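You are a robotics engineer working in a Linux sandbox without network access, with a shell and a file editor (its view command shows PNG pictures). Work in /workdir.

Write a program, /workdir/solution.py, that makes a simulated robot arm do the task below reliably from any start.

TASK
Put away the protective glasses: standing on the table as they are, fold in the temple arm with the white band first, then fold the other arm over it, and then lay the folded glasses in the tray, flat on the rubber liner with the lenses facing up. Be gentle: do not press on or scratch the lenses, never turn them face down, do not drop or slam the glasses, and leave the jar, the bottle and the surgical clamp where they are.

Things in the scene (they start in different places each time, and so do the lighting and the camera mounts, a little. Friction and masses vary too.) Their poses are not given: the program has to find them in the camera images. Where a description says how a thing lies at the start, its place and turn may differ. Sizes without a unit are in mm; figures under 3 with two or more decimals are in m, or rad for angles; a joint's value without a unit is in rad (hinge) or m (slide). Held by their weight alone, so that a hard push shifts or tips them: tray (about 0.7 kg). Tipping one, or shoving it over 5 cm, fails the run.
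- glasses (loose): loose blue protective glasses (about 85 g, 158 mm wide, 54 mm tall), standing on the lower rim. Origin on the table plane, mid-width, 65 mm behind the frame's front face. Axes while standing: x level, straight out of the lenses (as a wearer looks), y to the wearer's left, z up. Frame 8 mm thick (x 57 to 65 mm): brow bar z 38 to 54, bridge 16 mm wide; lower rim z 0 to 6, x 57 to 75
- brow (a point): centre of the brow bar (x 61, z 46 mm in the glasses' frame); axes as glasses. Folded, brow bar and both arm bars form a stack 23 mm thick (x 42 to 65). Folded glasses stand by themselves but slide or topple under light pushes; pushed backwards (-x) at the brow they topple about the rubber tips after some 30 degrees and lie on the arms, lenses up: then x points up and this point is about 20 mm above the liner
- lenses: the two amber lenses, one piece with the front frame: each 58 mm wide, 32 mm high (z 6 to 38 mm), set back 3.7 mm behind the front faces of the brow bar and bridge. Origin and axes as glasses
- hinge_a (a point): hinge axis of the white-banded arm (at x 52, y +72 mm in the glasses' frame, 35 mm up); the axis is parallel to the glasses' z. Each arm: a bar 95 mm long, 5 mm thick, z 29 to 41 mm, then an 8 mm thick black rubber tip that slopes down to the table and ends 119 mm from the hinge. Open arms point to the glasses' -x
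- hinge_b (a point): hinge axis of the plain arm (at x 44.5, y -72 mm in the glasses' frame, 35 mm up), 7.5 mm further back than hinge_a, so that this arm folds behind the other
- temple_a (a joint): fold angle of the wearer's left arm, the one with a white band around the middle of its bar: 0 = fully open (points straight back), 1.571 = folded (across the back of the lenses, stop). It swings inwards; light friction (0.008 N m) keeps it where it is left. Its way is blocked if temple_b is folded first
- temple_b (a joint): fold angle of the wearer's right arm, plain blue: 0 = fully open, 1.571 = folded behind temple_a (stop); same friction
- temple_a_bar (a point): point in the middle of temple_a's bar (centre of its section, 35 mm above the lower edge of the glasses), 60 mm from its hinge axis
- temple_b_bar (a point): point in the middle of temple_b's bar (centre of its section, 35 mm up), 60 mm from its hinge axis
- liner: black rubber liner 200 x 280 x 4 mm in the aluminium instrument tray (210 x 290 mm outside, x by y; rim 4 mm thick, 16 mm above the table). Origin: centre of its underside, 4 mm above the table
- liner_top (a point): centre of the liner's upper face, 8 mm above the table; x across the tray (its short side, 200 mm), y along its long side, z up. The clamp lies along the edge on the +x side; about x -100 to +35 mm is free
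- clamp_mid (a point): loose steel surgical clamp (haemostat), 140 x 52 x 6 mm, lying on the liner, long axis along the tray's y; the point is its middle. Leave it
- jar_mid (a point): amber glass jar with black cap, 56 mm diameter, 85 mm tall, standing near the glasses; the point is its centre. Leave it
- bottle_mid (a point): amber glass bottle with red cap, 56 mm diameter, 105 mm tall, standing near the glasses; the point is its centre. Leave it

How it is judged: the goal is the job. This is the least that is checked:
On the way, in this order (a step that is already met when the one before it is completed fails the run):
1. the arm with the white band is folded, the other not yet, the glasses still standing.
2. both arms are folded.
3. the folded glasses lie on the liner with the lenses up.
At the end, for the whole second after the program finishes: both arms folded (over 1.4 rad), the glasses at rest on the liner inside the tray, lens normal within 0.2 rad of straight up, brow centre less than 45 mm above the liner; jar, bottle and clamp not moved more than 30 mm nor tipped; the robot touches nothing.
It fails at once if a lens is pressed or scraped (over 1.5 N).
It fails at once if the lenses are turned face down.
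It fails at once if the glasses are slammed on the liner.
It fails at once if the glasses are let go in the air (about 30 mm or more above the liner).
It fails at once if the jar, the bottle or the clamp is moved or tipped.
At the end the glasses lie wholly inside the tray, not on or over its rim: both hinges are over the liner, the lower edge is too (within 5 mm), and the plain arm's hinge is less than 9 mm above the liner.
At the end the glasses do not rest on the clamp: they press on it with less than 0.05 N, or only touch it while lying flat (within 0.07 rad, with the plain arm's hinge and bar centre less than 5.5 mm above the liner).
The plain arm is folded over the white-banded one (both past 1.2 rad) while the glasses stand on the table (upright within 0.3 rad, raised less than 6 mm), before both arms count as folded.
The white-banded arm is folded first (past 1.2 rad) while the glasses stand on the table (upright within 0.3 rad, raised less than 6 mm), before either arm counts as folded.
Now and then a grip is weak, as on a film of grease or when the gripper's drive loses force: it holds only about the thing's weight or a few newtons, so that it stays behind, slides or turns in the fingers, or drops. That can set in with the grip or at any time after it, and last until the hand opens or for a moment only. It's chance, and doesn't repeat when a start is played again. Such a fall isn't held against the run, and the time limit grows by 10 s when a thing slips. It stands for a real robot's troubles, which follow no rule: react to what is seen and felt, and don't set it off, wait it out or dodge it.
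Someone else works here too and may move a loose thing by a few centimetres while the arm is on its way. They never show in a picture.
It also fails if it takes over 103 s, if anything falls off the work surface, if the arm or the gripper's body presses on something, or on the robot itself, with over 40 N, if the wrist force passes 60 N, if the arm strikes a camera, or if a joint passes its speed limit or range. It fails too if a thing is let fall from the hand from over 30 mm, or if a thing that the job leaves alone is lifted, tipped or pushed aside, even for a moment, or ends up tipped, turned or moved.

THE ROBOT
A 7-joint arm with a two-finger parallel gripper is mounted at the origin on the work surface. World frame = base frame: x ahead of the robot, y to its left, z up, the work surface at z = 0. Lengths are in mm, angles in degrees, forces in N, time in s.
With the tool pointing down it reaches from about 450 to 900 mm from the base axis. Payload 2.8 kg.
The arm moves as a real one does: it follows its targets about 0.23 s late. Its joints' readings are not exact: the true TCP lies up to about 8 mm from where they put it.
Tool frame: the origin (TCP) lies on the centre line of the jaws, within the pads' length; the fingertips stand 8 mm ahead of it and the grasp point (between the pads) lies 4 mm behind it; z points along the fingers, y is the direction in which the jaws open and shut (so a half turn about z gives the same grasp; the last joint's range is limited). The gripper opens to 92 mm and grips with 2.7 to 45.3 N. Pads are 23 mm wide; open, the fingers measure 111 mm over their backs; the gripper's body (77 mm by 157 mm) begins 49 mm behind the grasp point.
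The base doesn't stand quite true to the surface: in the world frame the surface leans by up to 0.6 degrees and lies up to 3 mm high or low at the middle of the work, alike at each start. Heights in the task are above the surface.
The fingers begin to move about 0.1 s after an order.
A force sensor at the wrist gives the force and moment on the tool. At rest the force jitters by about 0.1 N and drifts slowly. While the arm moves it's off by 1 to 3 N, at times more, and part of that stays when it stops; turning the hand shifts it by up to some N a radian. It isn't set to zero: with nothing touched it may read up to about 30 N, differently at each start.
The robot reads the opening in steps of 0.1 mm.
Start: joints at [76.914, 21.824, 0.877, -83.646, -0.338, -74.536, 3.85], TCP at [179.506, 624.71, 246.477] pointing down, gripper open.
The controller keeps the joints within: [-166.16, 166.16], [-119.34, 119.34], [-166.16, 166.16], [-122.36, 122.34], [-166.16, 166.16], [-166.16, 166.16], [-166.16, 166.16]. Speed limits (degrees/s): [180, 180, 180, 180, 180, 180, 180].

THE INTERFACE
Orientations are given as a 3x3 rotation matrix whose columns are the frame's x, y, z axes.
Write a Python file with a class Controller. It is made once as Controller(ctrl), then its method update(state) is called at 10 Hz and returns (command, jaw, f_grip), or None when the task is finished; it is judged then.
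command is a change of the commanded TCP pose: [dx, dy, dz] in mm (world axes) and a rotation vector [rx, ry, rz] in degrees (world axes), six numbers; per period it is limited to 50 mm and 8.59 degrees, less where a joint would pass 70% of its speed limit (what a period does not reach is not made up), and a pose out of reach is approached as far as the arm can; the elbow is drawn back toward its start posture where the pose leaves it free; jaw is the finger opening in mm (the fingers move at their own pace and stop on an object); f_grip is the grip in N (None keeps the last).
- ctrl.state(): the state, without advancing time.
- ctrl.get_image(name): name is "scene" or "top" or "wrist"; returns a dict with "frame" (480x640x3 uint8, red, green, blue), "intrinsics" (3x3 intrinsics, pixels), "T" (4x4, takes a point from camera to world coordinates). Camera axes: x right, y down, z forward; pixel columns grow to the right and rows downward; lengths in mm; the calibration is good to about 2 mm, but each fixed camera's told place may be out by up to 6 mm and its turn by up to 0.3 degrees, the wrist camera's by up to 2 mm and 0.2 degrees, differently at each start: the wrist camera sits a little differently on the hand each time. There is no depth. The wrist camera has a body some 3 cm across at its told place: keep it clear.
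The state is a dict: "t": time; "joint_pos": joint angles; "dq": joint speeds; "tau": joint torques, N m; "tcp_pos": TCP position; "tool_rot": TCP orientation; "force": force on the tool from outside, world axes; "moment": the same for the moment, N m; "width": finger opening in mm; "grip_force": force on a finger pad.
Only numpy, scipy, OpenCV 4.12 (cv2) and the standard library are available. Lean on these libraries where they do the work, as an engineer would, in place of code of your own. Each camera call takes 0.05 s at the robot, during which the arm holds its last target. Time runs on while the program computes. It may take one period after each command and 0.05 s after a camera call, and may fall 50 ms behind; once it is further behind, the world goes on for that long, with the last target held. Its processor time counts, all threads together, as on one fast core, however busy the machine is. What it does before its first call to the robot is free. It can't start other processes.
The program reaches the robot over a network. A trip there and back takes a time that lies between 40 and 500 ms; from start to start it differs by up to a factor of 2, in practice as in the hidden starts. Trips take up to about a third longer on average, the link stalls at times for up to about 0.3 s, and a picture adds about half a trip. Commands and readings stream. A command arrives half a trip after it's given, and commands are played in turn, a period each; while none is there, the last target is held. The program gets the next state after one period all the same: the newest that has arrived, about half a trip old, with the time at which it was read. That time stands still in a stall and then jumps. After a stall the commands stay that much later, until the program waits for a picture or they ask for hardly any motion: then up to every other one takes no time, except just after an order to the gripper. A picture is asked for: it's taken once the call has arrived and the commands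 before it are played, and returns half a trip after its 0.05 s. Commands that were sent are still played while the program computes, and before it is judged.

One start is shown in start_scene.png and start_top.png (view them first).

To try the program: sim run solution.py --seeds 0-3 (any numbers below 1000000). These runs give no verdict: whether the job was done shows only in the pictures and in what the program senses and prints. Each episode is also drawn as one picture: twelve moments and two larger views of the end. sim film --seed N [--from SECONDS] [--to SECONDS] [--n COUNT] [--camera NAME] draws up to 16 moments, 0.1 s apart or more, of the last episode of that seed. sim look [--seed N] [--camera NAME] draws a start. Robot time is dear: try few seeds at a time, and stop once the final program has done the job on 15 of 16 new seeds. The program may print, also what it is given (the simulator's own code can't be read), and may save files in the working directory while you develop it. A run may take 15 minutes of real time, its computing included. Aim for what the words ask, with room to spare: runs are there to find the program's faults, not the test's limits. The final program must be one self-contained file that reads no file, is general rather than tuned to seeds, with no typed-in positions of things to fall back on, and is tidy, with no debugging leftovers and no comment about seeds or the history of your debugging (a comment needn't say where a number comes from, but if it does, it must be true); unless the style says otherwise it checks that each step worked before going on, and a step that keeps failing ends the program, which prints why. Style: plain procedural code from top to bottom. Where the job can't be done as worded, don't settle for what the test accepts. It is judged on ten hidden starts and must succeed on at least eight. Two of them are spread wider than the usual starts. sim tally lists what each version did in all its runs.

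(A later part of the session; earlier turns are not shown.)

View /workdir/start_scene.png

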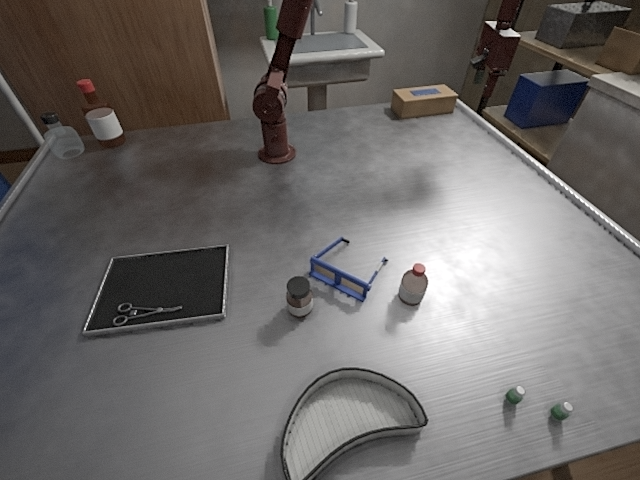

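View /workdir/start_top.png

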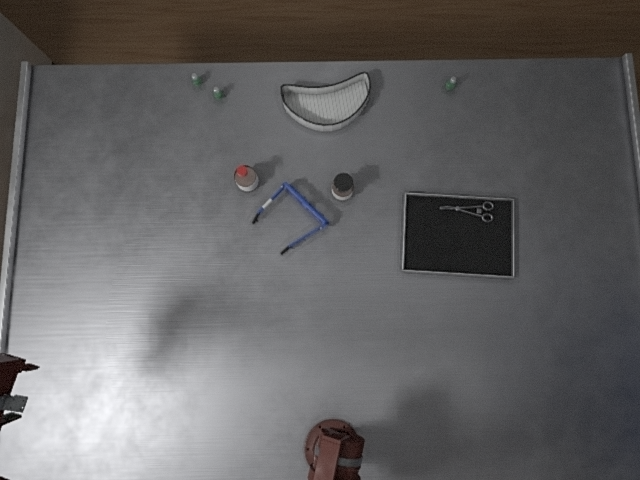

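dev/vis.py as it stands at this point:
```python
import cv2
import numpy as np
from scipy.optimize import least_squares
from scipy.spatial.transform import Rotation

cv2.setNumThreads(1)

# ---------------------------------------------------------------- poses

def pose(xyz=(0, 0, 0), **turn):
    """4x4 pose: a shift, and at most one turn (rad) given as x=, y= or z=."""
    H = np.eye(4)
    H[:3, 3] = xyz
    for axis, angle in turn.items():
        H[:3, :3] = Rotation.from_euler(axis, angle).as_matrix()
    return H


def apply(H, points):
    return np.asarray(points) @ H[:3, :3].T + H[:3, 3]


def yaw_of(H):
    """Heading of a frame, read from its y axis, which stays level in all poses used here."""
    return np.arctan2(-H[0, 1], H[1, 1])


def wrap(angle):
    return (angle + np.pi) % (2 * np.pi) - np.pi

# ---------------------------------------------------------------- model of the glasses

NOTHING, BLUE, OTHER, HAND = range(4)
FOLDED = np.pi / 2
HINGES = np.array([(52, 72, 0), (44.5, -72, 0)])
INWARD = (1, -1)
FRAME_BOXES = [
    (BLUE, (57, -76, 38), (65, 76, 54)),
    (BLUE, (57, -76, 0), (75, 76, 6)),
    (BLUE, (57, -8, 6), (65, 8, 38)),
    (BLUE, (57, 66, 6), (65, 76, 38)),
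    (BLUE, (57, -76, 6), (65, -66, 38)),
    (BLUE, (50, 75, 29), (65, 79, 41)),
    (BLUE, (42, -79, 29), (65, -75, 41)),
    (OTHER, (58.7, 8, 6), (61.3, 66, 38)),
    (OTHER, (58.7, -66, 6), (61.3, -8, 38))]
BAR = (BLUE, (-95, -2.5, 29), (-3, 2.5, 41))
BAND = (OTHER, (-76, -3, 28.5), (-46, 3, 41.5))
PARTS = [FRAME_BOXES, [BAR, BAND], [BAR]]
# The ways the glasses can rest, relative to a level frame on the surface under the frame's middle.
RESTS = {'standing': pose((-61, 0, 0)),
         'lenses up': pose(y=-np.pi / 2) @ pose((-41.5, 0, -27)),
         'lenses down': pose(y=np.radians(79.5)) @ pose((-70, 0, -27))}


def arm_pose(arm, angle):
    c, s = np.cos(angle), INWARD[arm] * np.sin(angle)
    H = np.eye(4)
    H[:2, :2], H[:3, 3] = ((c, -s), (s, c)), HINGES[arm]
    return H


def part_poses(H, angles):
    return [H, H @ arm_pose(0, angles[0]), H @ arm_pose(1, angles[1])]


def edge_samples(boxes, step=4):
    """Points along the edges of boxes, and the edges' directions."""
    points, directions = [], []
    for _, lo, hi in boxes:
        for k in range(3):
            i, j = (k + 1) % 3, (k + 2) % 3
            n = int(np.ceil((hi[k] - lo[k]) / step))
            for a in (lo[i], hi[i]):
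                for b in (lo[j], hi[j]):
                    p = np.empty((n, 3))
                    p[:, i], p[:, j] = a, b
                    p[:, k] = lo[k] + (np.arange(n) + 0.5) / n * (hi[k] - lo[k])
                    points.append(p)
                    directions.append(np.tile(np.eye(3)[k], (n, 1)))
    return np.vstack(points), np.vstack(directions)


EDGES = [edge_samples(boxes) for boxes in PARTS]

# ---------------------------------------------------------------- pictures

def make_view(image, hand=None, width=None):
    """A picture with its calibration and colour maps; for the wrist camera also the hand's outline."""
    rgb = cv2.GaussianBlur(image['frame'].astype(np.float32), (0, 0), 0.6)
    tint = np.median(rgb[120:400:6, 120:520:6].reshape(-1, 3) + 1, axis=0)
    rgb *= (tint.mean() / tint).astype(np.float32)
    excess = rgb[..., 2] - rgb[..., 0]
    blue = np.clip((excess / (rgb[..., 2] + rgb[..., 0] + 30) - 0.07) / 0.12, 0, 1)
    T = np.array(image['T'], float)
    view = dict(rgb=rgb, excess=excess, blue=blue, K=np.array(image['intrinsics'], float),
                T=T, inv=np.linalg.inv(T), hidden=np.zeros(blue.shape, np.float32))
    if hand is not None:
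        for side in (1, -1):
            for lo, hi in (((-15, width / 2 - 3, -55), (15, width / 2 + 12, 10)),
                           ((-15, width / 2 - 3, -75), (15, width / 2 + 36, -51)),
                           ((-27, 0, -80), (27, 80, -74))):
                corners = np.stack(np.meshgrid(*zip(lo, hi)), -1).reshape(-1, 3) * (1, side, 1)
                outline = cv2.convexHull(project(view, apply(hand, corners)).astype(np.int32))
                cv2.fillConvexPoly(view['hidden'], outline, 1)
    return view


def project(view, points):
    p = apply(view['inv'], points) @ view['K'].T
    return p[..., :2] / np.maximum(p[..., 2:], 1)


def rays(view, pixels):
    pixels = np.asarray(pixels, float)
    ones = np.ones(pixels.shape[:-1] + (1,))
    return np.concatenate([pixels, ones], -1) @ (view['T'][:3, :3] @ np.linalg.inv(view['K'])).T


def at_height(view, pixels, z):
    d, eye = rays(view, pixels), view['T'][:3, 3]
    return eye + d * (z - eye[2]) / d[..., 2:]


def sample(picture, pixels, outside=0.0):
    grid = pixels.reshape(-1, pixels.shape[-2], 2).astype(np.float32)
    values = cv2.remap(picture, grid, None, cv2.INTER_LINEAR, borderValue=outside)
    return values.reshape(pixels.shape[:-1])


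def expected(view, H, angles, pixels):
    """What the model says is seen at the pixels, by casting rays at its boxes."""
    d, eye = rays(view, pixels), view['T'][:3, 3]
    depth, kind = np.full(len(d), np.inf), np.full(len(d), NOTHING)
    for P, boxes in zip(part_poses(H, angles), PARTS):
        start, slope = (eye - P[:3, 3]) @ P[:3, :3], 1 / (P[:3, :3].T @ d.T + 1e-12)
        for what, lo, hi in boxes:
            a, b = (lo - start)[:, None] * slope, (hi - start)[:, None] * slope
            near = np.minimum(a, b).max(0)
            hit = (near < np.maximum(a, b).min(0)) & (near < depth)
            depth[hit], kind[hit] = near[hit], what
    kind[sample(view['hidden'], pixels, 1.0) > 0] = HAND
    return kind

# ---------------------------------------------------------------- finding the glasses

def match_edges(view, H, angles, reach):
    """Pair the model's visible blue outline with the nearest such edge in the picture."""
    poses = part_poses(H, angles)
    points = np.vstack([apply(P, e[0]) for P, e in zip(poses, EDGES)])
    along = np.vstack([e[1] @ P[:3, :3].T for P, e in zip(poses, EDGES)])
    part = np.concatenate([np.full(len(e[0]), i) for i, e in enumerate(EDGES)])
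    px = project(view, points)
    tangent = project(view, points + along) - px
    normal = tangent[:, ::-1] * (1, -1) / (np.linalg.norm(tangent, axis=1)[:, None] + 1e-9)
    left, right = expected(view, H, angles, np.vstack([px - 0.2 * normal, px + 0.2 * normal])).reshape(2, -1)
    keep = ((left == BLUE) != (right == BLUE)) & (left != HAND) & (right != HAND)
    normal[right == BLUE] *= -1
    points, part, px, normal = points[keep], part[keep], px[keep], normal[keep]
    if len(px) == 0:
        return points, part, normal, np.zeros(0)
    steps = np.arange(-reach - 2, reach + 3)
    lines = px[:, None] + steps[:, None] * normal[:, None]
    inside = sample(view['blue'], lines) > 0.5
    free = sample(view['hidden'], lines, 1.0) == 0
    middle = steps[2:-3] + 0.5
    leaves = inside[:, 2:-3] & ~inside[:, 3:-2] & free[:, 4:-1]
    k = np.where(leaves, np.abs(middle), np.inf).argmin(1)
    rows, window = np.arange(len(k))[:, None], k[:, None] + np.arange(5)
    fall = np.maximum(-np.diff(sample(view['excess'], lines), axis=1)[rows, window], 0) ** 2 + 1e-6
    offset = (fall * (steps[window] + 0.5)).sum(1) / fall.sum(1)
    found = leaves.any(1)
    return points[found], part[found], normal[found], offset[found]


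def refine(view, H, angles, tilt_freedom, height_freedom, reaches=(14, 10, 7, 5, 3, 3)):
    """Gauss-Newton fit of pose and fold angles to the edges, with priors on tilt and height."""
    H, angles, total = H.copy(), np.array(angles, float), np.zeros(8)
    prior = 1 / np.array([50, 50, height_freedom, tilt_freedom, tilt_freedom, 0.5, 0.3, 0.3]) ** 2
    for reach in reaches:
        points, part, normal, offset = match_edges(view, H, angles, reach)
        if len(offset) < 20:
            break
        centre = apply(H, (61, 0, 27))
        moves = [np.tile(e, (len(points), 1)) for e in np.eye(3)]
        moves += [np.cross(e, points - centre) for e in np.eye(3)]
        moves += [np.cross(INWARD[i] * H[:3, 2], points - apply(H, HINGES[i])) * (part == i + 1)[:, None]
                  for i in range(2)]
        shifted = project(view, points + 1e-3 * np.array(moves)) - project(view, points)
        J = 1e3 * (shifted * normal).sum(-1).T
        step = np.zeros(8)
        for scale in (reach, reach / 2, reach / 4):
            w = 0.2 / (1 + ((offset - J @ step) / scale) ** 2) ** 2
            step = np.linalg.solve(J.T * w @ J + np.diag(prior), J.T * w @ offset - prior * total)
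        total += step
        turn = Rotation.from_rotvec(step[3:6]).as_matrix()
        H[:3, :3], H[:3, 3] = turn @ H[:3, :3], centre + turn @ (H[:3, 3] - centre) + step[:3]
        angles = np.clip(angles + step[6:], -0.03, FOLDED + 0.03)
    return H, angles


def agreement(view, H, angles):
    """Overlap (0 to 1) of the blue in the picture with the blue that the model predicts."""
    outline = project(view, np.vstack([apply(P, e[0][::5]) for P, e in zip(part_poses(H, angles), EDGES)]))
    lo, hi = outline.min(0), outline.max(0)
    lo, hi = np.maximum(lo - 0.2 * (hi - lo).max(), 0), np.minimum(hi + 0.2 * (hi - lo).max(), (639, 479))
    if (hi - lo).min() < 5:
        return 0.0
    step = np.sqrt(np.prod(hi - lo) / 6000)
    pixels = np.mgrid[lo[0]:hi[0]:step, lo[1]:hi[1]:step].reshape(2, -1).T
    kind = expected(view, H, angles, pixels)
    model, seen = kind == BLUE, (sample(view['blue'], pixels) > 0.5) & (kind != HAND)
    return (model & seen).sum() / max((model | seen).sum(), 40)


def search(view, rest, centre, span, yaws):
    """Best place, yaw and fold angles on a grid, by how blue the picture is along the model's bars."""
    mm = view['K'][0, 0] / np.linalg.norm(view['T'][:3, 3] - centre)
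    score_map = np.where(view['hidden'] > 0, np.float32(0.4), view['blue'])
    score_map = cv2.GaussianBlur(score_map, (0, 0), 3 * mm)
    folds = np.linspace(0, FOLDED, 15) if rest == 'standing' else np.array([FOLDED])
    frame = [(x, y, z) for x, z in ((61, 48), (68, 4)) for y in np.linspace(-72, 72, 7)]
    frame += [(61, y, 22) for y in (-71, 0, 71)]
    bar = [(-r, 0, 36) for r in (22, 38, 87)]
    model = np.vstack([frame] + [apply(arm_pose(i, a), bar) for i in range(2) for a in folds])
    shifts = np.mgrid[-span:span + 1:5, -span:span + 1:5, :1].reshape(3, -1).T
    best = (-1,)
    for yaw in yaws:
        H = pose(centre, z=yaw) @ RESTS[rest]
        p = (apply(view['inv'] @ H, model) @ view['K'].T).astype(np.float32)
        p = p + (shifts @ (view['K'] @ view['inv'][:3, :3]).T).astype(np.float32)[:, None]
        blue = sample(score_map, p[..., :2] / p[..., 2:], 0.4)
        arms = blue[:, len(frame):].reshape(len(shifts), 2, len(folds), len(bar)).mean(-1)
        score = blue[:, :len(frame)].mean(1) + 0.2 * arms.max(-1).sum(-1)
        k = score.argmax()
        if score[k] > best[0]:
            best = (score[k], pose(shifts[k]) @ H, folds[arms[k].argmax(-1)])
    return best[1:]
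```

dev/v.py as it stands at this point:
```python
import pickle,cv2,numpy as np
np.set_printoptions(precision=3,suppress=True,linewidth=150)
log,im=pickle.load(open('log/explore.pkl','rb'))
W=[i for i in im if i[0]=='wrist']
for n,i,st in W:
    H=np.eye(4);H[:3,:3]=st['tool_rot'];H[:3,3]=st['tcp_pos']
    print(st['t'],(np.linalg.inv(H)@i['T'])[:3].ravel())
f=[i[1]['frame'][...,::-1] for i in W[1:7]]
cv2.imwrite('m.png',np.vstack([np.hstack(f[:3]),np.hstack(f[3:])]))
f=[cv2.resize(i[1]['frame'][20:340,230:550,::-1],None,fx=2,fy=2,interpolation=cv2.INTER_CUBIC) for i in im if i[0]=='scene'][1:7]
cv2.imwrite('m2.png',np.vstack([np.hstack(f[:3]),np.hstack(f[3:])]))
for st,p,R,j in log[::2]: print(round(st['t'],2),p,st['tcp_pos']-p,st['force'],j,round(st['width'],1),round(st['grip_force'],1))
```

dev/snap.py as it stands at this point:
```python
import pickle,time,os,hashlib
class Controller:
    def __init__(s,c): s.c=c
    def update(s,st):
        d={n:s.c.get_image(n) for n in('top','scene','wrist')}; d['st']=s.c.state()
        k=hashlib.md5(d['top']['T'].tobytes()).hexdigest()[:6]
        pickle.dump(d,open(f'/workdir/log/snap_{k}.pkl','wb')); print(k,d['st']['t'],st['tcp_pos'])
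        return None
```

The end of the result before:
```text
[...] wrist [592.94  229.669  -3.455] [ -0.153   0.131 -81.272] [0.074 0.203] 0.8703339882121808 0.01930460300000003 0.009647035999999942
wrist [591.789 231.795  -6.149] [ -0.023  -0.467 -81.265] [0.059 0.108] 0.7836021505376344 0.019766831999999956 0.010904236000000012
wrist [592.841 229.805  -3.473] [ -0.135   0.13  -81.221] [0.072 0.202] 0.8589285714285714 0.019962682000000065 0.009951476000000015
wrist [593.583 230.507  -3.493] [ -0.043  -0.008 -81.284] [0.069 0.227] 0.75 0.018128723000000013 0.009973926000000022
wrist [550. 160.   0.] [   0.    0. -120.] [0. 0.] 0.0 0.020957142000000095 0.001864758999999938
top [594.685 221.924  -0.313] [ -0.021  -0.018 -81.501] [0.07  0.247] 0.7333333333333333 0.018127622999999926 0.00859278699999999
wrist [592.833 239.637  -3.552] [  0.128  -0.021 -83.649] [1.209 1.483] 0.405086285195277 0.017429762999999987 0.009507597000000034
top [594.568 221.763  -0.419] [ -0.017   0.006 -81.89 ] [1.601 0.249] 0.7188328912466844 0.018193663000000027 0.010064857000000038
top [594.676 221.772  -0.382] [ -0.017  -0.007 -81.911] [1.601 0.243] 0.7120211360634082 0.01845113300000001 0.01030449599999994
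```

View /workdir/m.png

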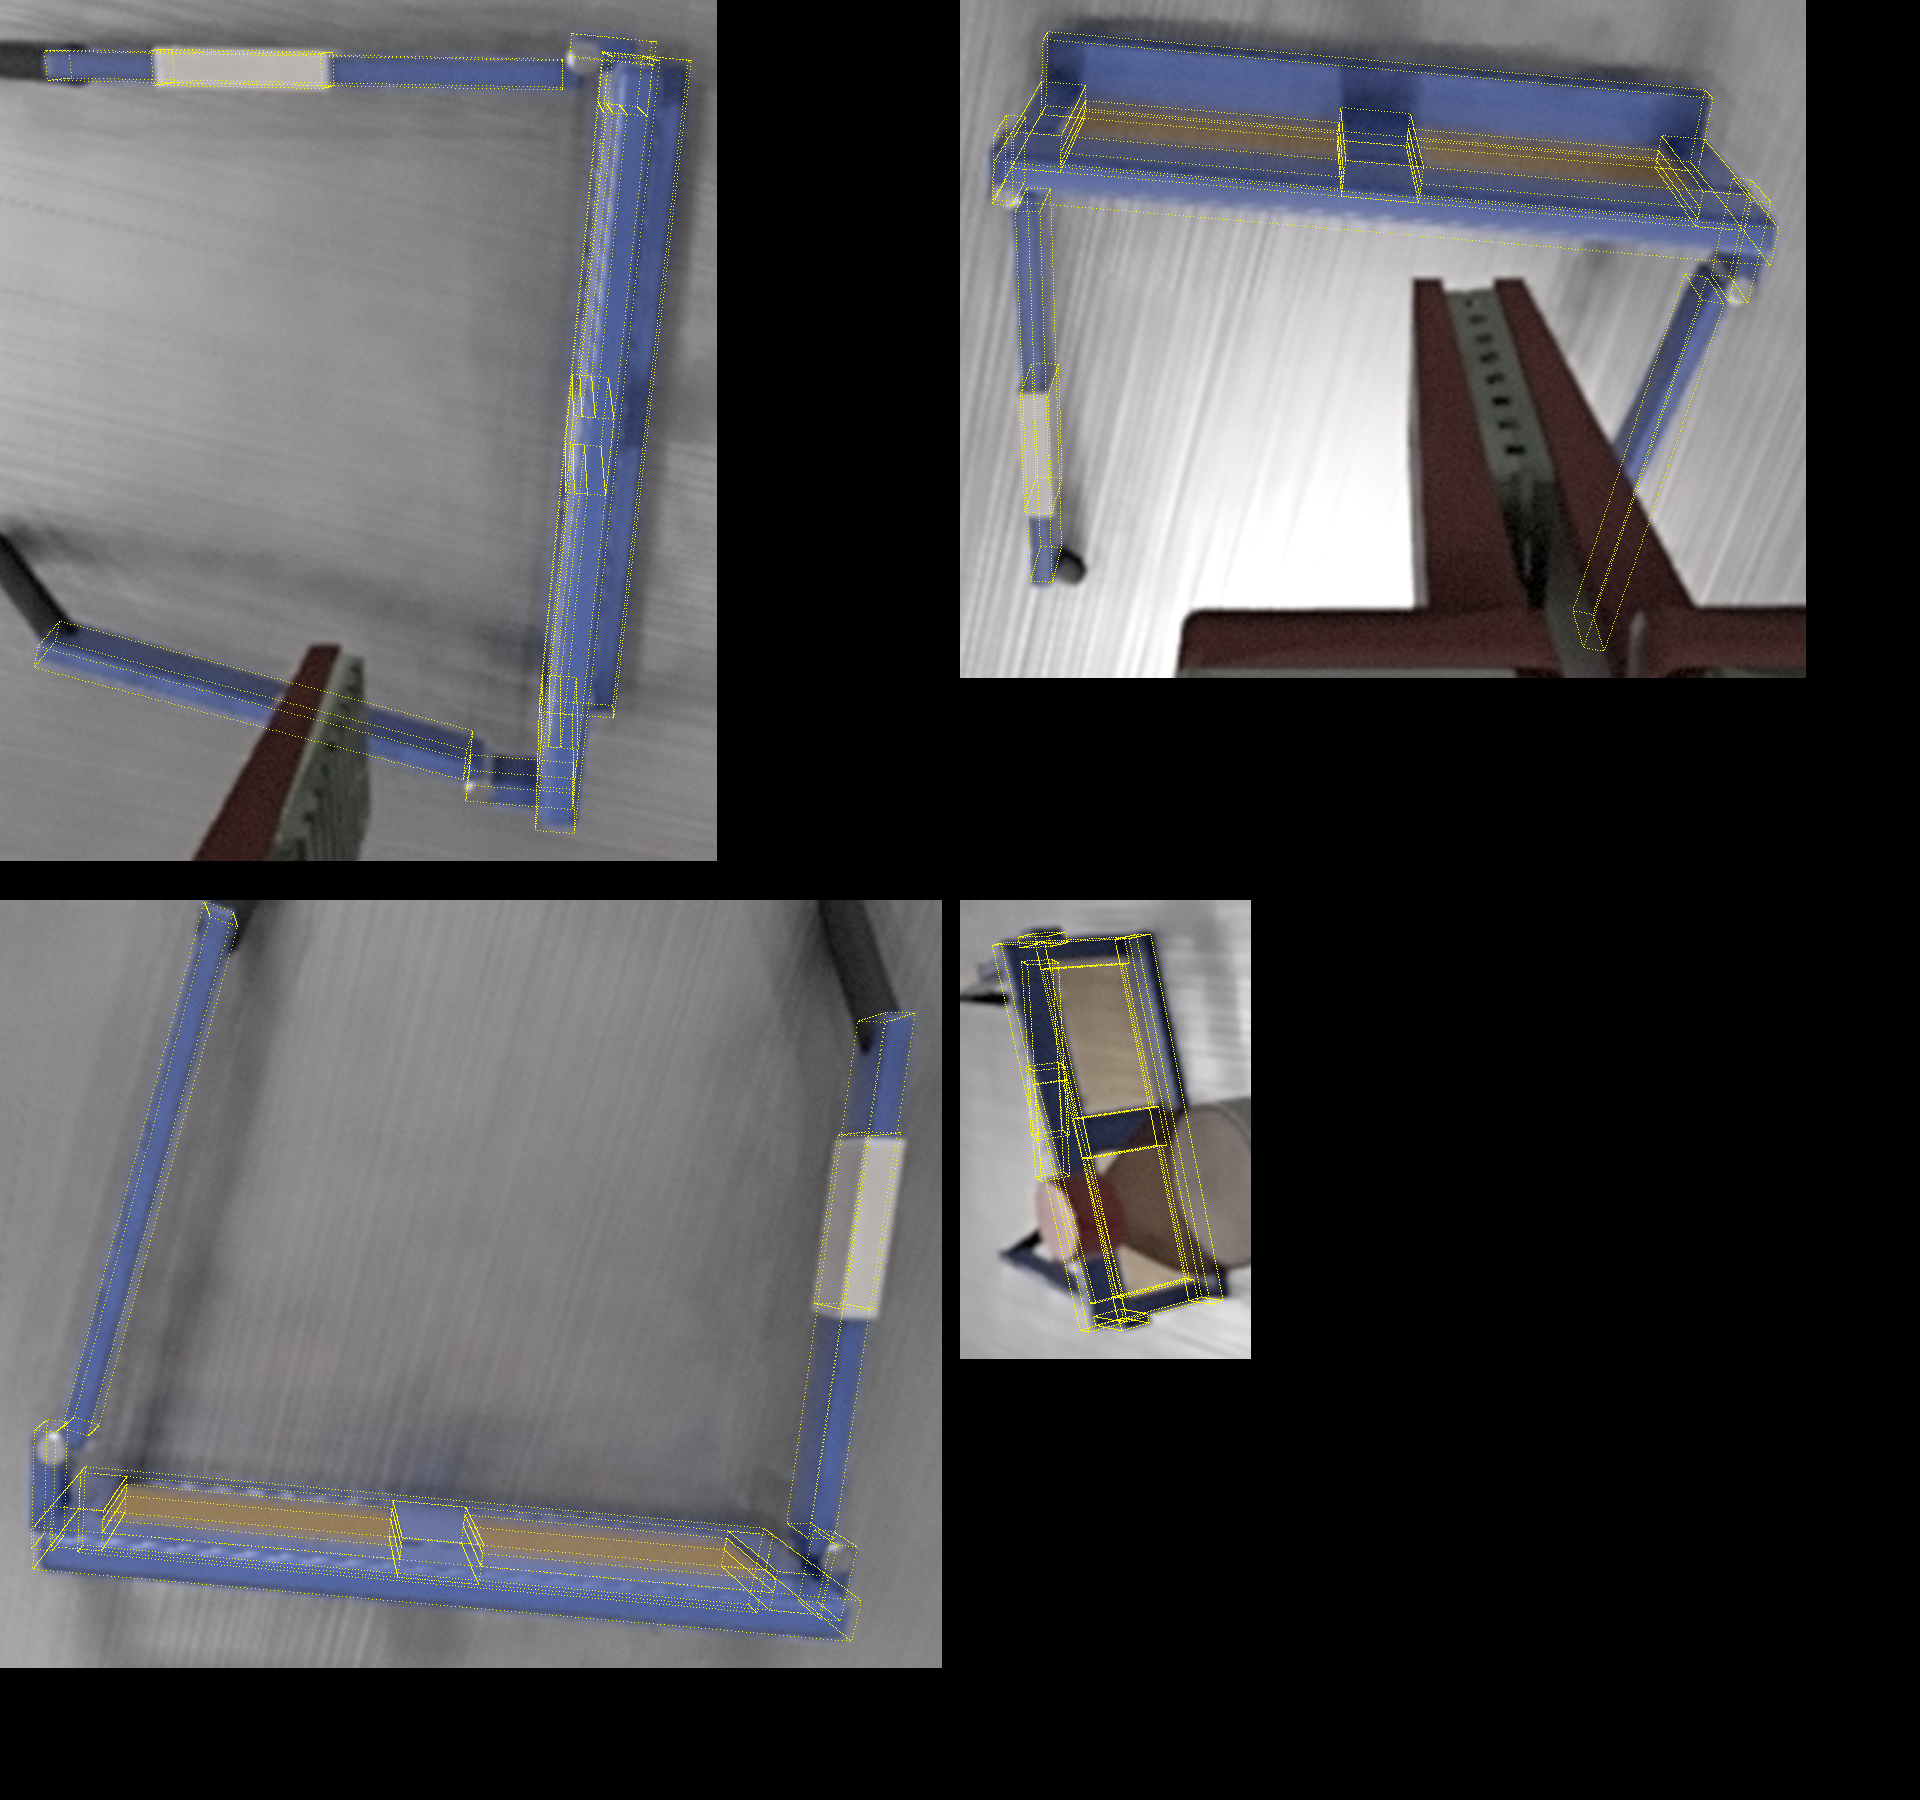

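```bash
cd /workdir; python3 - <<'E'
s=open('dev/vis.py').read()
i=s.index('def search(')
s=s[:i]+'''def search_frame(view, rest, centre, span, yaws):
    """Best place and yaw on a grid, by how blue the picture is along the front frame."""
    pixels_per_mm = view['K'][0, 0] / np.linalg.norm(view['T'][:3, 3] - centre)
    score_map = np.where(view['hidden'] > 0, np.float32(0.4), view['blue'])
    score_map = cv2.GaussianBlur(score_map, (0, 0), 3 * pixels_per_mm)
    model = [(x, y, z) for x, z in ((61, 48), (68, 4)) for y in np.linspace(-72, 72, 7)]
    model += [(61, y, 22) for y in (-71, 0, 71)]
    shifts = np.mgrid[-span:span + 1:4, -span:span + 1:4, :1].reshape(3, -1).T
    best = (-1, None)
    for yaw in yaws:
        H = pose(centre, z=yaw) @ RESTS[rest]
        score = sample(score_map, project(view, apply(H, model) + shifts[:, None]), 0.4).mean(1)
        if score.max() > best[0]:
            best = (score.max(), pose(shifts[score.argmax()]) @ H)
    return best[1]


def search_arms(view, H):
    """For each arm, the fold angle that best explains the blue which the front frame does not."""
    folds = np.linspace(0, FOLDED, 41)
    angles = []
    for arm, radii in enumerate(((12, 20, 28, 36, 43, 82, 87, 92), range(15, 95, 10))):
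        bar = [(-r, 0, 38) for r in radii]
        px = project(view, np.vstack([apply(H @ arm_pose(arm, a), bar) for a in folds]))
        clear = expected(view, H, (0, 0), px, PARTS[:1]) == NOTHING
        score = ((sample(view['blue'], px) - 0.35) * clear).reshape(len(folds), -1).sum(1)
        angles.append(folds[np.convolve(score, (0.1, 1, 0.1), 'same').argmax()])
    return np.array(angles)


def fit_glasses(view, rest, centre, span, yaws, tilt_freedom=0.01, height_freedom=5):
    H = search_frame(view, rest, centre, span, yaws)
    angles = (FOLDED, FOLDED)
    for reaches in ((12, 8, 5), (8, 5, 4, 3, 3)):
        if rest == 'standing':
            angles = search_arms(view, H)
        H, angles = refine(view, H, angles, tilt_freedom, height_freedom, reaches)
    base = H @ np.linalg.inv(RESTS[rest])
    return dict(H=H, angles=angles, rest=rest, at=base[:3, 3], yaw=yaw_of(H), fit=agreement(view, H, angles))


def in_work_area(view, z):
    """Mask of the pixels whose rays meet the height z within the arm's reach."""
    p = at_height(view, np.mgrid[:640:8, :480:8].T + 3.5, z)
    radius = np.hypot(p[..., 0], p[..., 1])
    mask = (radius > 330) & (radius < 980) & (p[..., 0] > 200) & (np.abs(p[..., 1]) < 650)
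    return cv2.resize(mask.astype(np.uint8), (640, 480), interpolation=cv2.INTER_NEAREST)


def find_glasses(view, rests, z=0, **freedom):
    """The glasses anywhere in a picture, resting in one of the given ways."""
    pixels_per_mm = view['K'][0, 0] / view['T'][2, 3]
    blob = cv2.GaussianBlur(view['blue'] * in_work_area(view, 30), (0, 0), 12 * pixels_per_mm)
    count, labels, stats, centres = cv2.connectedComponentsWithStats((blob > 0.6 * blob.max()).astype(np.uint8))
    if count < 2:
        return dict(fit=0)
    centre = at_height(view, centres[1 + stats[1:, cv2.CC_STAT_AREA].argmax()], z + 25) - (0, 0, 25)
    axis = yaw_of(search_frame(view, rests[0], centre, 40, np.radians(np.arange(0, 180, 6))))
    fits = [fit_glasses(view, rest, centre, 48, axis + flip + np.radians(np.arange(-8, 9, 2)), **freedom)
            for rest in rests for flip in (0, np.pi)]
    return max(fits, key=lambda g: g['fit'])
'''
s=s.replace("def expected(view, H, angles, pixels):","def expected(view, H, angles, pixels, parts=PARTS):").replace("for P, boxes in zip(part_poses(H, angles), PARTS):\n        start","for P, boxes in zip(part_poses(H, angles), parts):\n        start")
s=s.replace("(-3, 2.5, 41)","(0, 2.5, 41)")
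open('dev/vis.py','w').write(s)
E
cat > dev/t2.py <<'E'
import sys,pickle,time; sys.path.insert(0,'dev')
import vis
from vis import *
from scipy.optimize import minimize
np.set_printoptions(precision=3,suppress=True,linewidth=150)
log,im=pickle.load(open('log/explore.pkl','rb'))
V=[]
for n,i,st in im[3:]:
    if n!='wrist' or st['t']>20: continue
    Ht=np.eye(4);Ht[:3,:3]=st['tool_rot'];Ht[:3,3]=st['tcp_pos']
    v=make_view(i,Ht,st['width']); g=find_glasses(v,['standing']); V.append((v,g)); print(g['at'],g['angles'],g['fit'])
def setm(p):
    w,w2,b0,b1,l0,l1,px,hy=p
    FRAME_BOXES[:]=[(BLUE,(57,-w,38),(65,w,54)),(BLUE,(57,-w2,0),(75,w2,6)),(BLUE,(57,-8,6),(65,8,38)),(BLUE,(57,66,6),(px,w2,38)),(BLUE,(57,-w2,6),(px,-66,38)),
     (BLUE,(50,hy,29),(65,79,41)),(BLUE,(42,-79,29),(65,-hy,41)),(OTHER,(l0,8,6),(l1,66,38)),(OTHER,(l0,-66,6),(l1,-8,38))]
    PARTS[1][1]=(OTHER,(-b1,-3,28.5),(-b0,3,41.5)); EDGES[:]=[edge_samples(b) for b in PARTS]
def cost(p,pr=0):
    setm(p);c=0
    for v,g in V:
        H,a=refine(v,g['H'],g['angles'],0.01,5,(5,3,3,3)); o=match_edges(v,H,a,4)[3]; c+=np.minimum(o**2,4).mean()
        if pr: print(apply(H,(61,0,0)),a,agreement(v,H,a),o.mean(),o.std())
    return c
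p=np.array([76,76,46,76,58.7,61.3,65,75.]);print(cost(p,1))
for it in range(3):
  for k in range(8):
    cs=[(cost(p+d*np.eye(8)[k]),d) for d in(-1,-.5,0,.5,1)]; p[k]+=min(cs)[1]
  print(p,cost(p))
cost(p,1)
E
OMP_NUM_THREADS=1 python3 dev/t2.py
cat > dev/t3.py <<'E'
import sys,pickle,time,glob; sys.path.insert(0,'dev')
from vis import *
np.set_printoptions(precision=2,suppress=True,linewidth=150)
K='eb5a5d 25ed36 74aa2d ad1b06 4b1557 db916a 272dc3 767c69 88a7e2 ef2b1a e7645a ca2bca bc6140 017add ab5a5e 4e5d76 9edad8 70cd82 ec512c 72353c'.split()
out=[];o2=[]
for k in K:
    d=pickle.load(open(f'log/snap_{k}.pkl','rb')); t=time.process_time()
    v=make_view(d['top']); g=find_glasses(v,['standing'],height_freedom=0.5); t=time.process_time()-t
    print(k,g['at'],np.degrees(g['yaw']).round(),g['angles'],round(g['fit'],2),round(t,2))
    u=project(v,g['at']).astype(int); out.append(cv2.resize(d['top']['frame'][u[1]-75:u[1]+75,u[0]-75:u[0]+75,::-1],None,fx=2.5,fy=2.5))
cv2.imwrite('m.png',np.vstack([np.hstack(out[i*5:i*5+5]) for i in range(4)]))
E
OMP_NUM_THREADS=1 python3 dev/t3.py
```

View /workdir/m.png

```text
[593.255 230.143  -3.42 ] [0.073 0.199] 0.8777777777777778
[592.799 229.667  -3.649] [0.073 0.203] 0.8476953907815631
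[591.532 232.156  -7.084] [0.055 0.193] 0.7919463087248322
[592.689 229.776  -3.771] [0.073 0.203] 0.8482632541133455
[593.537 230.504  -3.513] [0.07  0.222] 0.7582236842105263
[593.219 230.143  -3.429] [0.073 0.2  ] 0.8777777777777778 -0.617173136502626 0.894119516816418
[592.71  229.662  -3.715] [0.073 0.205] 0.8517034068136272 -0.6554735273465963 1.074070930476451
[591.577 232.031  -6.894] [0.057 0.193] 0.7876344086021505 -0.5027023429392603 1.047677282315486
[592.631 229.785  -3.773] [0.073 0.204] 0.8469945355191257 -0.6739377033170851 1.004097002548412
[593.548 230.482  -3.645] [0.069 0.222] 0.7561779242174629 -0.7173488756635852 1.1271461130250253
5.024209118824783
[75.  75.5 47.  75.5 58.7 61.8 65.5 75. ] 4.47465612121768
[74.  74.5 47.  76.  58.7 61.8 65.5 75. ] 4.417583905687252
[74.  74.5 47.5 76.  58.7 61.8 65.5 75. ] 4.416267461479926
[593.244 230.174  -3.288] [0.074 0.199] 0.8800738007380073 -0.5270748817799451 0.8178284939123209
[592.812 229.693  -3.487] [0.074 0.205] 0.8722986247544204 -0.5057787105642703 0.9998953867103737
[591.886 231.307  -4.579] [0.069 0.224] 0.8174386920980926 -0.500099819169683 1.0240294448078078
[592.698 229.815  -3.468] [0.073 0.205] 0.8515901060070671 -0.5581102045999973 0.9865492164247082
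[593.428 230.493  -3.477] [0.068 0.223] 0.7541528239202658 -0.6061968892019248 1.106256940520273
eb5a5d [594.45 221.86  -0.01] -82.0 [0.07 0.23] 0.73 0.07
25ed36 [ 538.82 -284.85   -0.  ] -85.0 [0.17 0.17] 0.7 0.06
74aa2d [531.16 292.52  -0.01] -175.0 [0.31 0.29] 0.68 0.06
ad1b06 [556.15 -76.24  -0.01] -156.0 [0.56 0.12] 0.75 0.06
4b1557 [564.14 227.77  -0.  ] 15.0 [1.52 0.22] 0.48 0.07
db916a [530.97 -65.76  -0.  ] 121.0 [1.6 0.3] 0.82 0.06
272dc3 [437.83 389.11  -0.03] -131.0 [1.6  0.08] 0.56 0.06
767c69 [ 626.59 -125.91    0.  ] 31.0 [0.08 0.25] 0.74 0.06
88a7e2 [554.45 293.05  -0.  ] 67.0 [1.55 0.12] 0.32 0.06
ef2b1a [ 532.39 -219.28   -0.01] 57.0 [0.44 0.34] 0.79 0.07
e7645a [522.38 210.58  -0.01] -88.0 [0.5  0.12] 0.67 0.06
ca2bca [524.38 380.44  -0.01] 98.0 [0.08 0.23] 0.45 0.06
bc6140 [ 590.87 -198.33   -0.01] -54.0 [0.55 0.34] 0.56 0.06
017add [473.8  -79.58  -0.02] 145.0 [0.47 0.35] 0.74 0.06
ab5a5e [458.82 -61.1   -0.  ] 131.0 [0.55 0.19] 0.74 0.07
4e5d76 [513.01 257.18  -0.01] -129.0 [1.6  0.12] 0.55 0.06
9edad8 [ 570.53 -129.15   -0.01] -133.0 [0.18 0.19] 0.81 0.06
70cd82 [549.7  147.08   0.  ] -69.0 [0.31 0.2 ] 0.67 0.07
ec512c [ 614.58 -257.41    0.  ] 1.0 [0.4  0.27] 0.69 0.05
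72353c [ 533.97 -150.72   -0.01] -78.0 [0.14 0.27] 0.56 0.06
```

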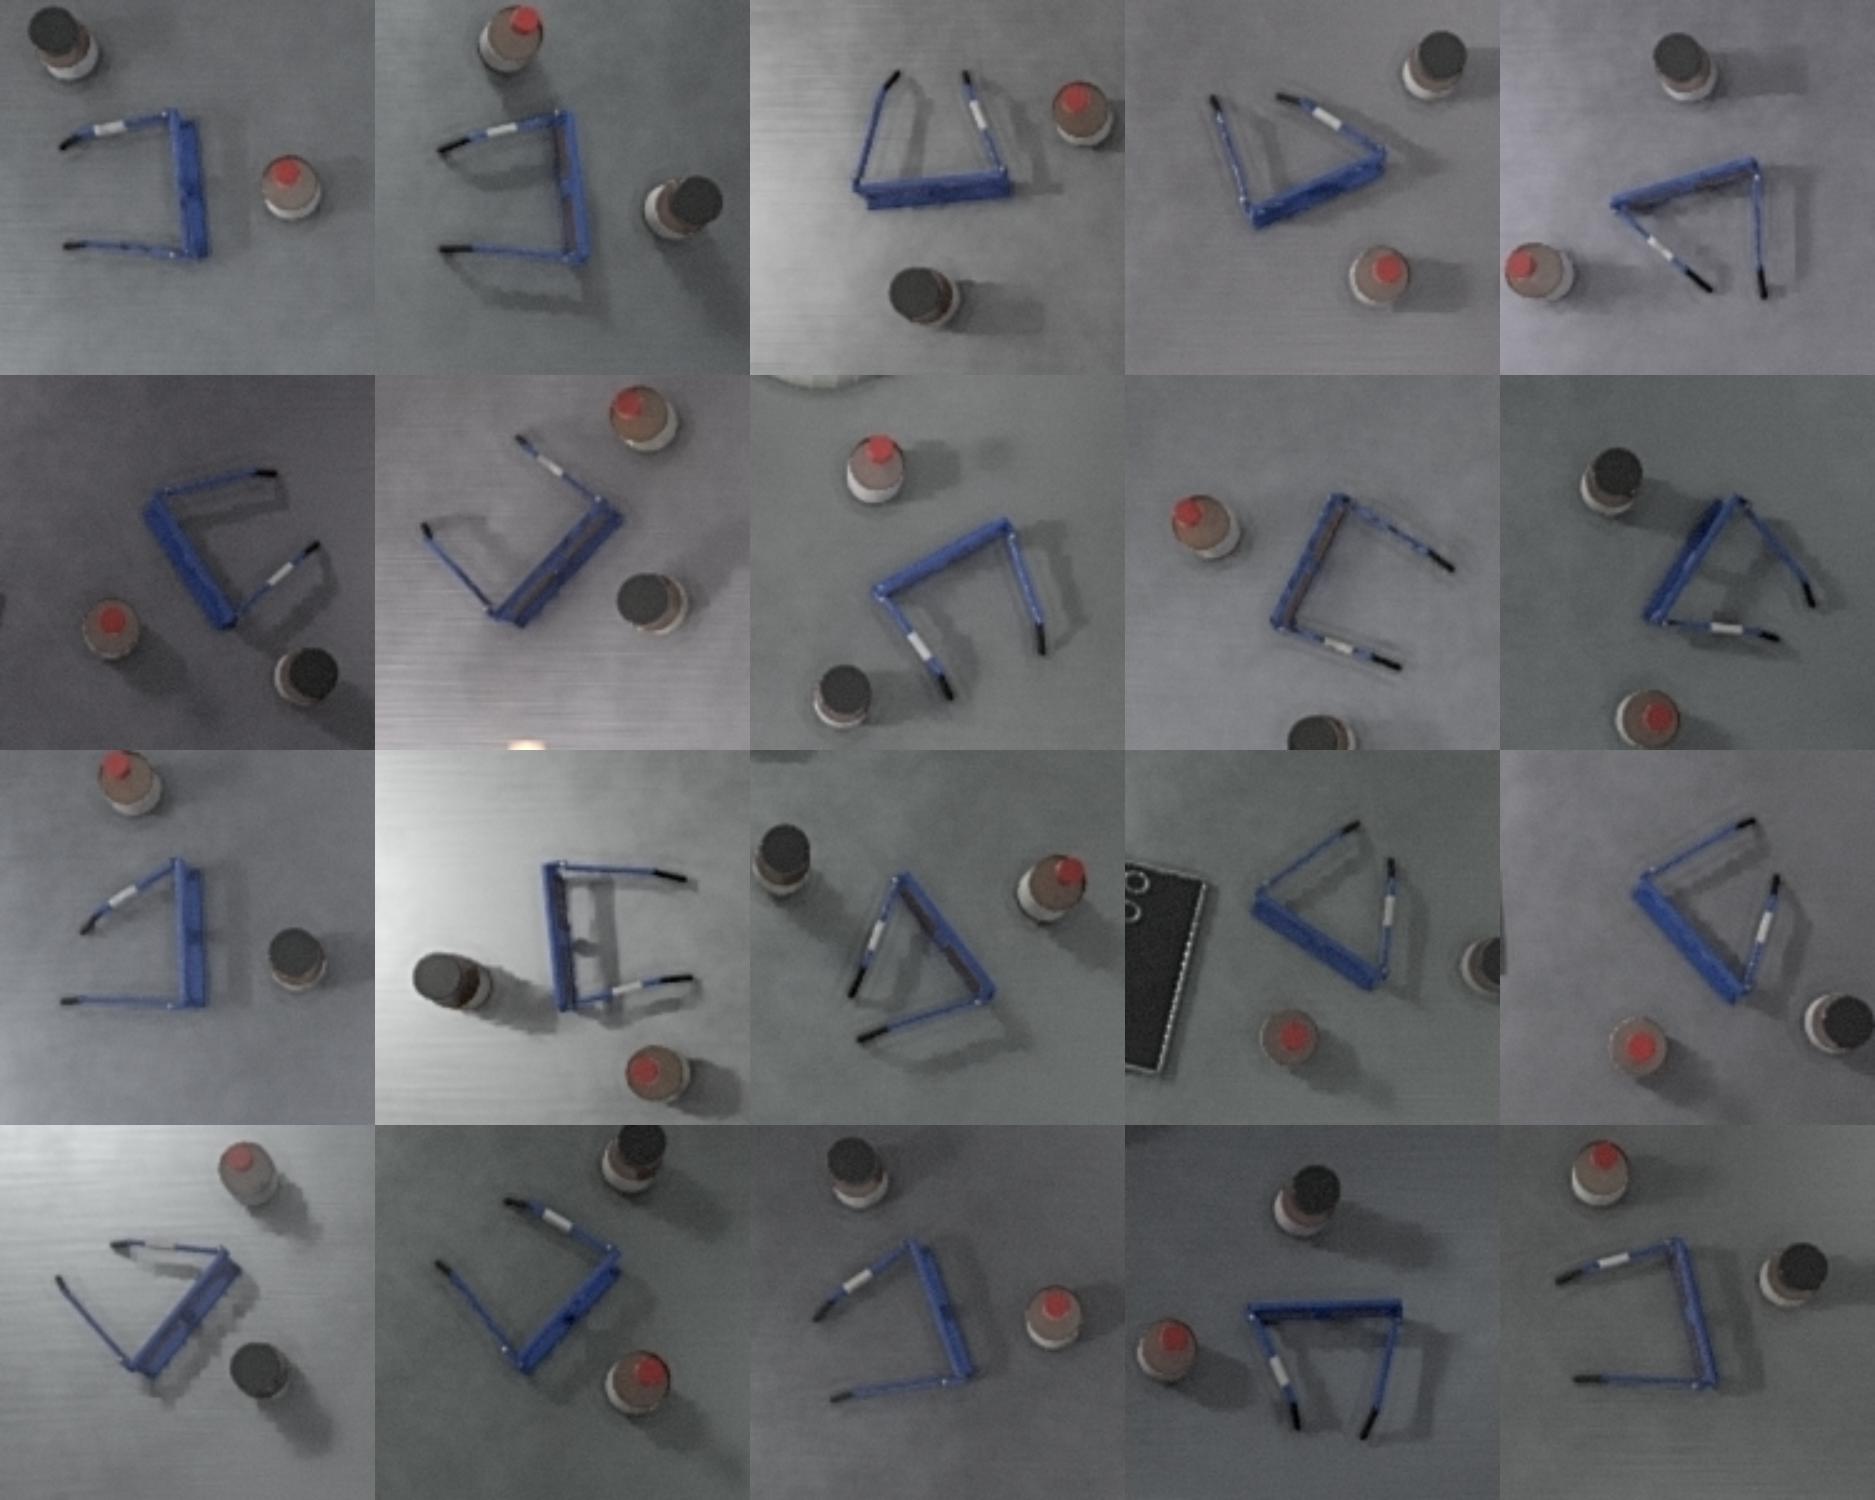

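```bash
cd /workdir; python3 - <<'E'
s=open('dev/vis.py').read()
s=s.replace("-76, 38), (65, 76, 54)","-75, 38), (65, 75, 54)").replace("(57, -76, 0), (75, 76, 6)","(57, -75, 0), (75, 75, 6)").replace("(65, 76, 38)","(65, 75, 38)").replace("(57, -76, 6)","(57, -75, 6)").replace("(-46, 3, 41.5)","(-47, 3, 41.5)")
s=s.replace("- 0.07) / 0.12","- 0.06) / 0.11")
s+='''
# ---------------------------------------------------------------- finding the other things

LINER_Z = 8
CAPS = {'bottle': (105, 12.5), 'jar': (85, 24)}  # height and radius


def find_tray(view):
    """Pose of the liner's top (x towards the clamp) and the x up to which it is free, or None."""
    grey = view['rgb'].mean(2)
    smooth = cv2.medianBlur(np.clip(grey, 0, 255).astype(np.uint8), 3)
    area = in_work_area(view, LINER_Z)
    best = (25, None)
    for level in np.geomspace(12, 110, 22):
        dark = cv2.morphologyEx((smooth < level) * area, cv2.MORPH_OPEN, np.ones((3, 3)))
        for contour in cv2.findContours(dark, cv2.RETR_EXTERNAL, cv2.CHAIN_APPROX_SIMPLE)[0]:
            if cv2.contourArea(contour) < 2000:
                continue
            outline = at_height(view, contour[:, 0], LINER_Z)[:, :2].astype(np.float32)
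            centre, size, turn = cv2.minAreaRect(outline)
            error = np.abs(np.sort(size) - (196, 276)).sum() + 60 * (1 - cv2.contourArea(outline) / np.prod(size))
            if error < best[0]:
                best = (error, pose((*centre, LINER_Z), z=np.radians(turn + 90 * (size[0] > size[1]))))
    tray = best[1]
    if tray is None:
        return None
    grid = np.mgrid[-88:89:2, -126:127:2, :1].reshape(3, -1).T
    shade = sample(grey, project(view, apply(tray, grid)))
    floor = np.median(shade)
    steel = grid[shade > floor + max(15, 0.4 * (np.percentile(shade, 99.5) - floor)), 0]
    if len(steel) < 20:
        return None
    side = 1 if np.median(steel) > 0 else -1
    return tray @ pose(z=(side < 0) * np.pi), min(np.percentile(side * steel, 2), 35)


def find_cap(view, name, centre, span, tray):
    """Place of the bottle (red cap) or the jar (black cap) near centre, or None if it is not plain to see."""
    height, radius = CAPS[name]
    red, green, blue = np.log(view['rgb'] + 10).transpose(2, 0, 1)
    strength = red - green if name == 'bottle' else -np.maximum(red, blue)
    turns = np.linspace(0, 2 * np.pi, 16, endpoint=False)
    ring = np.c_[np.cos(turns), np.sin(turns), 0 * turns]
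    spots = np.mgrid[-span:span + 1:4, -span:span + 1:4, :1].reshape(3, -1).T + (*centre[:2], height)
    in_tray = (np.abs(apply(np.linalg.inv(tray), spots)[:, :2]) < (115, 155)).all(1)
    spots = spots[~in_tray & (np.hypot(*spots[:, :2].T) > 300)]
    if len(spots) == 0:
        return None
    inner, outer = (project(view, spots[:, None] + r * ring) for r in (radius - 5, radius + 5))
    contrast = (sample(strength, inner) - sample(strength, outer)) * (sample(view['hidden'], outer, 1.0) == 0)
    score = np.sort(contrast, axis=1)[:, 2:10].mean(1)
    far=np.linalg.norm(spots-spots[score.argmax()],axis=1)>30
    print(name,round(float(score.max()),2),round(float(score[far].max()),2),end=' | ')
    return spots[score.argmax(), :2] if score.max() > 0.15 else None
'''
open('dev/vis.py','w').write(s)
E
cat > dev/t3.py <<'E'
import sys,pickle,time,glob; sys.path.insert(0,'dev')
from vis import *
np.set_printoptions(precision=2,suppress=True,linewidth=150)
K='eb5a5d 25ed36 74aa2d ad1b06 4b1557 db916a 272dc3 767c69 88a7e2 ef2b1a e7645a ca2bca bc6140 017add ab5a5e 4e5d76 9edad8 70cd82 ec512c 72353c'.split()
for k in K:
    d=pickle.load(open(f'log/snap_{k}.pkl','rb')); t=time.process_time()
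    v=make_view(d['top']); g=find_glasses(v,['standing'],height_freedom=0.5)
    tray,free=find_tray(v)
    c=[apply(np.linalg.inv(g['H']),(*find_cap(v,n,g['at'],250,tray),0))[:2].round() for n in CAPS]
    print(np.degrees(g['yaw']).round(),g['angles'],round(g['fit'],2),c,tray[:2,3].round(),np.degrees(yaw_of(tray)).round(),free,round(time.process_time()-t,2))
E
OMP_NUM_THREADS=1 python3 dev/t3.py
cat > dev/ik.py <<'E'
import numpy as np,sys; sys.path.insert(0,'dev')
from vis import pose
from scipy.spatial.transform import Rotation as Rot
np.set_printoptions(precision=0,suppress=True,linewidth=150)
sg=(1,1,1,-1,1,-1,1); off=[(0,67.09,0),(0,0,487.67),(0,-67.88,0),(0,0,483.84),(0,-39.98,0),(0,0,287.37),(0,0,0)]
def fk(q):
    R=np.eye(3);p=np.array([0,0,210.55]);ax=[];o=[]
    for i in range(7):
        a=np.eye(3)[2-i%2]*sg[i];ax.append(R@a);o.append(p.copy());R=R@Rot.from_rotvec(a*q[i]).as_matrix();p=p+R@off[i]
    return p,R@np.diag([-1,-1,1]),np.array([np.r_[np.cross(a,p-b)/1000,a] for a,b in zip(ax,o)]).T
q0=np.radians([76.914,21.824,0.877,-83.646,-0.338,-74.536,3.85])
def go(q,H,n=25):
    p0,R0,_=fk(q);rv=Rot.from_matrix(H[:3,:3]@R0.T).as_rotvec()
    for u in np.r_[np.linspace(0,1,n),1,1]:
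        p,R,J=fk(q);e=np.r_[(p0+u*(H[:3,3]-p0)-p)/1000,Rot.from_matrix(Rot.from_rotvec(rv*u).as_matrix()@R0@R.T).as_rotvec()]
        Ji=np.linalg.pinv(J);q=q+Ji@e+0.1*(np.eye(7)-Ji@J)@((q0-q)*[0,0,1,0,0,0,0])
    return q
D=pose(x=np.pi)
for x,y in((450,280),(520,200),(600,300),(700,300),(730,380)):
  for cam in(90,-90):
    q=go(q0,pose((x,y,50),z=0)@D);q=go(q,pose((x,y,50),z=np.radians(cam))@D)
    print(x,y,cam,np.degrees(q),'out',np.degrees(go(q,pose((x,y,40),y=np.radians(45))@pose(z=np.radians(cam))@D)),'in',np.degrees(go(q,pose((x,y,40),y=-np.radians(45))@pose(z=np.radians(cam))@D)))
E
python3 dev/ik.py
```

```text
bottle 0.45 0.05 | jar 0.47 0.07 | -82.0 [0.08 0.25] 0.78 [array([174., -18.]), array([-43., 162.])] [ 469. -172.] 7.0 35 0.18
bottle 0.44 0.06 | jar 0.46 0.09 | -85.0 [0.19 0.16] 0.74 [array([ 12., 151.]), array([165., -31.])] [647. 277.] -3.0 35 0.16
bottle 0.38 0.05 | jar 0.45 0.14 | -175.0 [0.3  0.29] 0.75 [array([ -0., 160.]), array([174., -11.])] [ 450. -307.] -13.0 35 0.16
bottle 0.42 0.04 | jar 0.5 0.1 | -156.0 [0.57 0.11] 0.78 [array([174.,  22.]), array([ -0., 161.])] [545. 318.] -10.0 35 0.16
bottle 0.35 0.03 | jar 0.5 0.15 | 15.0 [0.61 0.18] 0.52 [array([ 11., 160.]), array([173., -36.])] [ 643. -235.] -10.0 35 0.16
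bottle 0.47 0.03 | jar 0.6 0.12 | 121.0 [1.6 0.3] 0.82 [array([167.,  18.]), array([ 25., 163.])] [443. 307.] -13.0 35 0.14
bottle 0.34 0.04 | jar 0.51 0.15 | -131.0 [1.6  0.05] 0.67 [array([ 28., 164.]), array([163.,  37.])] [ 556. -222.] -5.0 35 0.16
bottle 0.41 0.03 | jar 0.52 0.12 | 31.0 [0.1  0.24] 0.72 [array([174.,  13.]), array([-17., 162.])] [546. 261.] 9.0 35 0.15
bottle 0.39 0.04 | jar 0.51 0.08 | 67.0 [1.53 0.16] 0.41 [array([167.,  12.]), array([-36., 165.])] [ 548. -235.] -4.0 35 0.15
bottle 0.42 0.04 | jar 0.54 0.12 | 57.0 [0.47 0.34] 0.8 [array([ 15., 163.]), array([176., -19.])] [562. 296.] 12.0 35 0.13
bottle 0.35 0.04 | jar 0.41 0.08 | -88.0 [0.5  0.12] 0.71 [array([ 14., 164.]), array([178., -39.])] [ 574. -351.] 10.0 35 0.14
bottle 0.37 0.08 | jar 0.44 0.33 | 98.0 [0.11 0.23] 0.52 [array([-29., 155.]), array([169.,  36.])] [ 415. -231.] -11.0 35 0.16
bottle 0.43 0.04 | jar 0.59 0.14 | -54.0 [0.56 0.31] 0.69 [array([177., -28.]), array([-29., 158.])] [451. 344.] -11.0 35 0.17
bottle 0.41 0.04 | jar 0.44 0.1 | 145.0 [0.45 0.33] 0.73 [array([162.,  34.]), array([-17., 163.])] [475. 199.] -15.0 35 0.16
bottle 0.48 0.04 | jar 0.6 0.11 | 132.0 [0.55 0.21] 0.78 [array([171.,  49.]), array([  9., 161.])] [522. 293.] 6.0 35 0.14
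bottle 0.23 0.02 | jar 0.4 0.16 | -130.0 [1.6 0.2] 0.61 [array([ 26., 156.]), array([167.,   8.])] [ 613. -329.] -5.0 35 0.16
bottle 0.43 0.06 | jar 0.58 0.17 | -133.0 [0.17 0.19] 0.79 [array([162., -12.]), array([  5., 163.])] [647. 255.] 10.0 35 0.17
bottle 0.44 0.03 | jar 0.44 0.09 | -69.0 [0.29 0.18] 0.71 [array([173., -49.]), array([ 30., 160.])] [ 594. -288.] 3.0 35 0.18
bottle 0.42 0.06 | jar 0.58 0.13 | 1.0 [0.4  0.26] 0.7 [array([ 21., 163.]), array([171.,  12.])] [542. 226.] 2.0 35 0.16
bottle 0.46 0.04 | jar 0.58 0.08 | -78.0 [0.06 0.23] 0.64 [array([ -0., 159.]), array([168.,  11.])] [569. 283.] -179.0 -82.84 0.17
450 280 90 [  31.   20.    7. -113.   -3.  -47.  -51.] out [ 22.  44.   7. -86.  15. -92. -67.] in [  70.   23.  -25. -136. -110.  -25.   64.]
450 280 -90 [  48.   24.  -14. -110.    7.  -48.  120.] out [ 25.  44.   2. -85.  17. -92. 111.] in [ 105.   54.  -61. -131.  -31.    8.  189.]
520 200 90 [  19.   22.    7. -109.   -4.  -48.  -62.] out [ 14.  47.   7. -79.  10. -97. -72.] in [  88.   52.  -60. -131.  -27.   18.   -8.]
520 200 -90 [  37.   27.  -15. -106.    9.  -49.  108.] out [ 17.  48.   2. -78.  12. -97. 106.] in [  86.   46.  -55. -130.  -10.   13.  152.]
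600 300 90 [ 24.  33.   9. -93.  -6. -55. -56.] out [  19.   59.    9.  -56.   11. -106.  -65.] in [  81.   51.  -52. -115.  -33.    5.   -3.]
600 300 -90 [ 40.  37. -14. -88.  10. -56. 113.] out [  21.   59.    4.  -56.   15. -107.  113.] in [  80.   50.  -49. -114.  -12.    3.  155.]
700 300 90 [ 21.  42.   9. -77.  -7. -62. -59.] out [  18.   75.   11.  -24.    8. -123.  -63.] in [  65.   50.  -42. -104.  -27.    1.  -18.]
700 300 -90 [ 34.  46. -13. -72.  10. -63. 110.] out [  19.   75.    6.  -23.   12. -123.  116.] in [  65.   50.  -41. -103.   -9.   -1.  145.]
730 380 90 [ 26.  49.   9. -64.  -7. -67. -56.] out [   5.   98.  144.  -37. -107. -148.  -41.] in [ 63.  52. -36. -94. -32.  -8. -12.]
730 380 -90 [ 36.  53. -11. -60.   9. -68. 116.] out [  11.   89.  149. -372. -124. -139.  125.] in [ 65.  53. -39. -93. -15.  -8. 153.]
```

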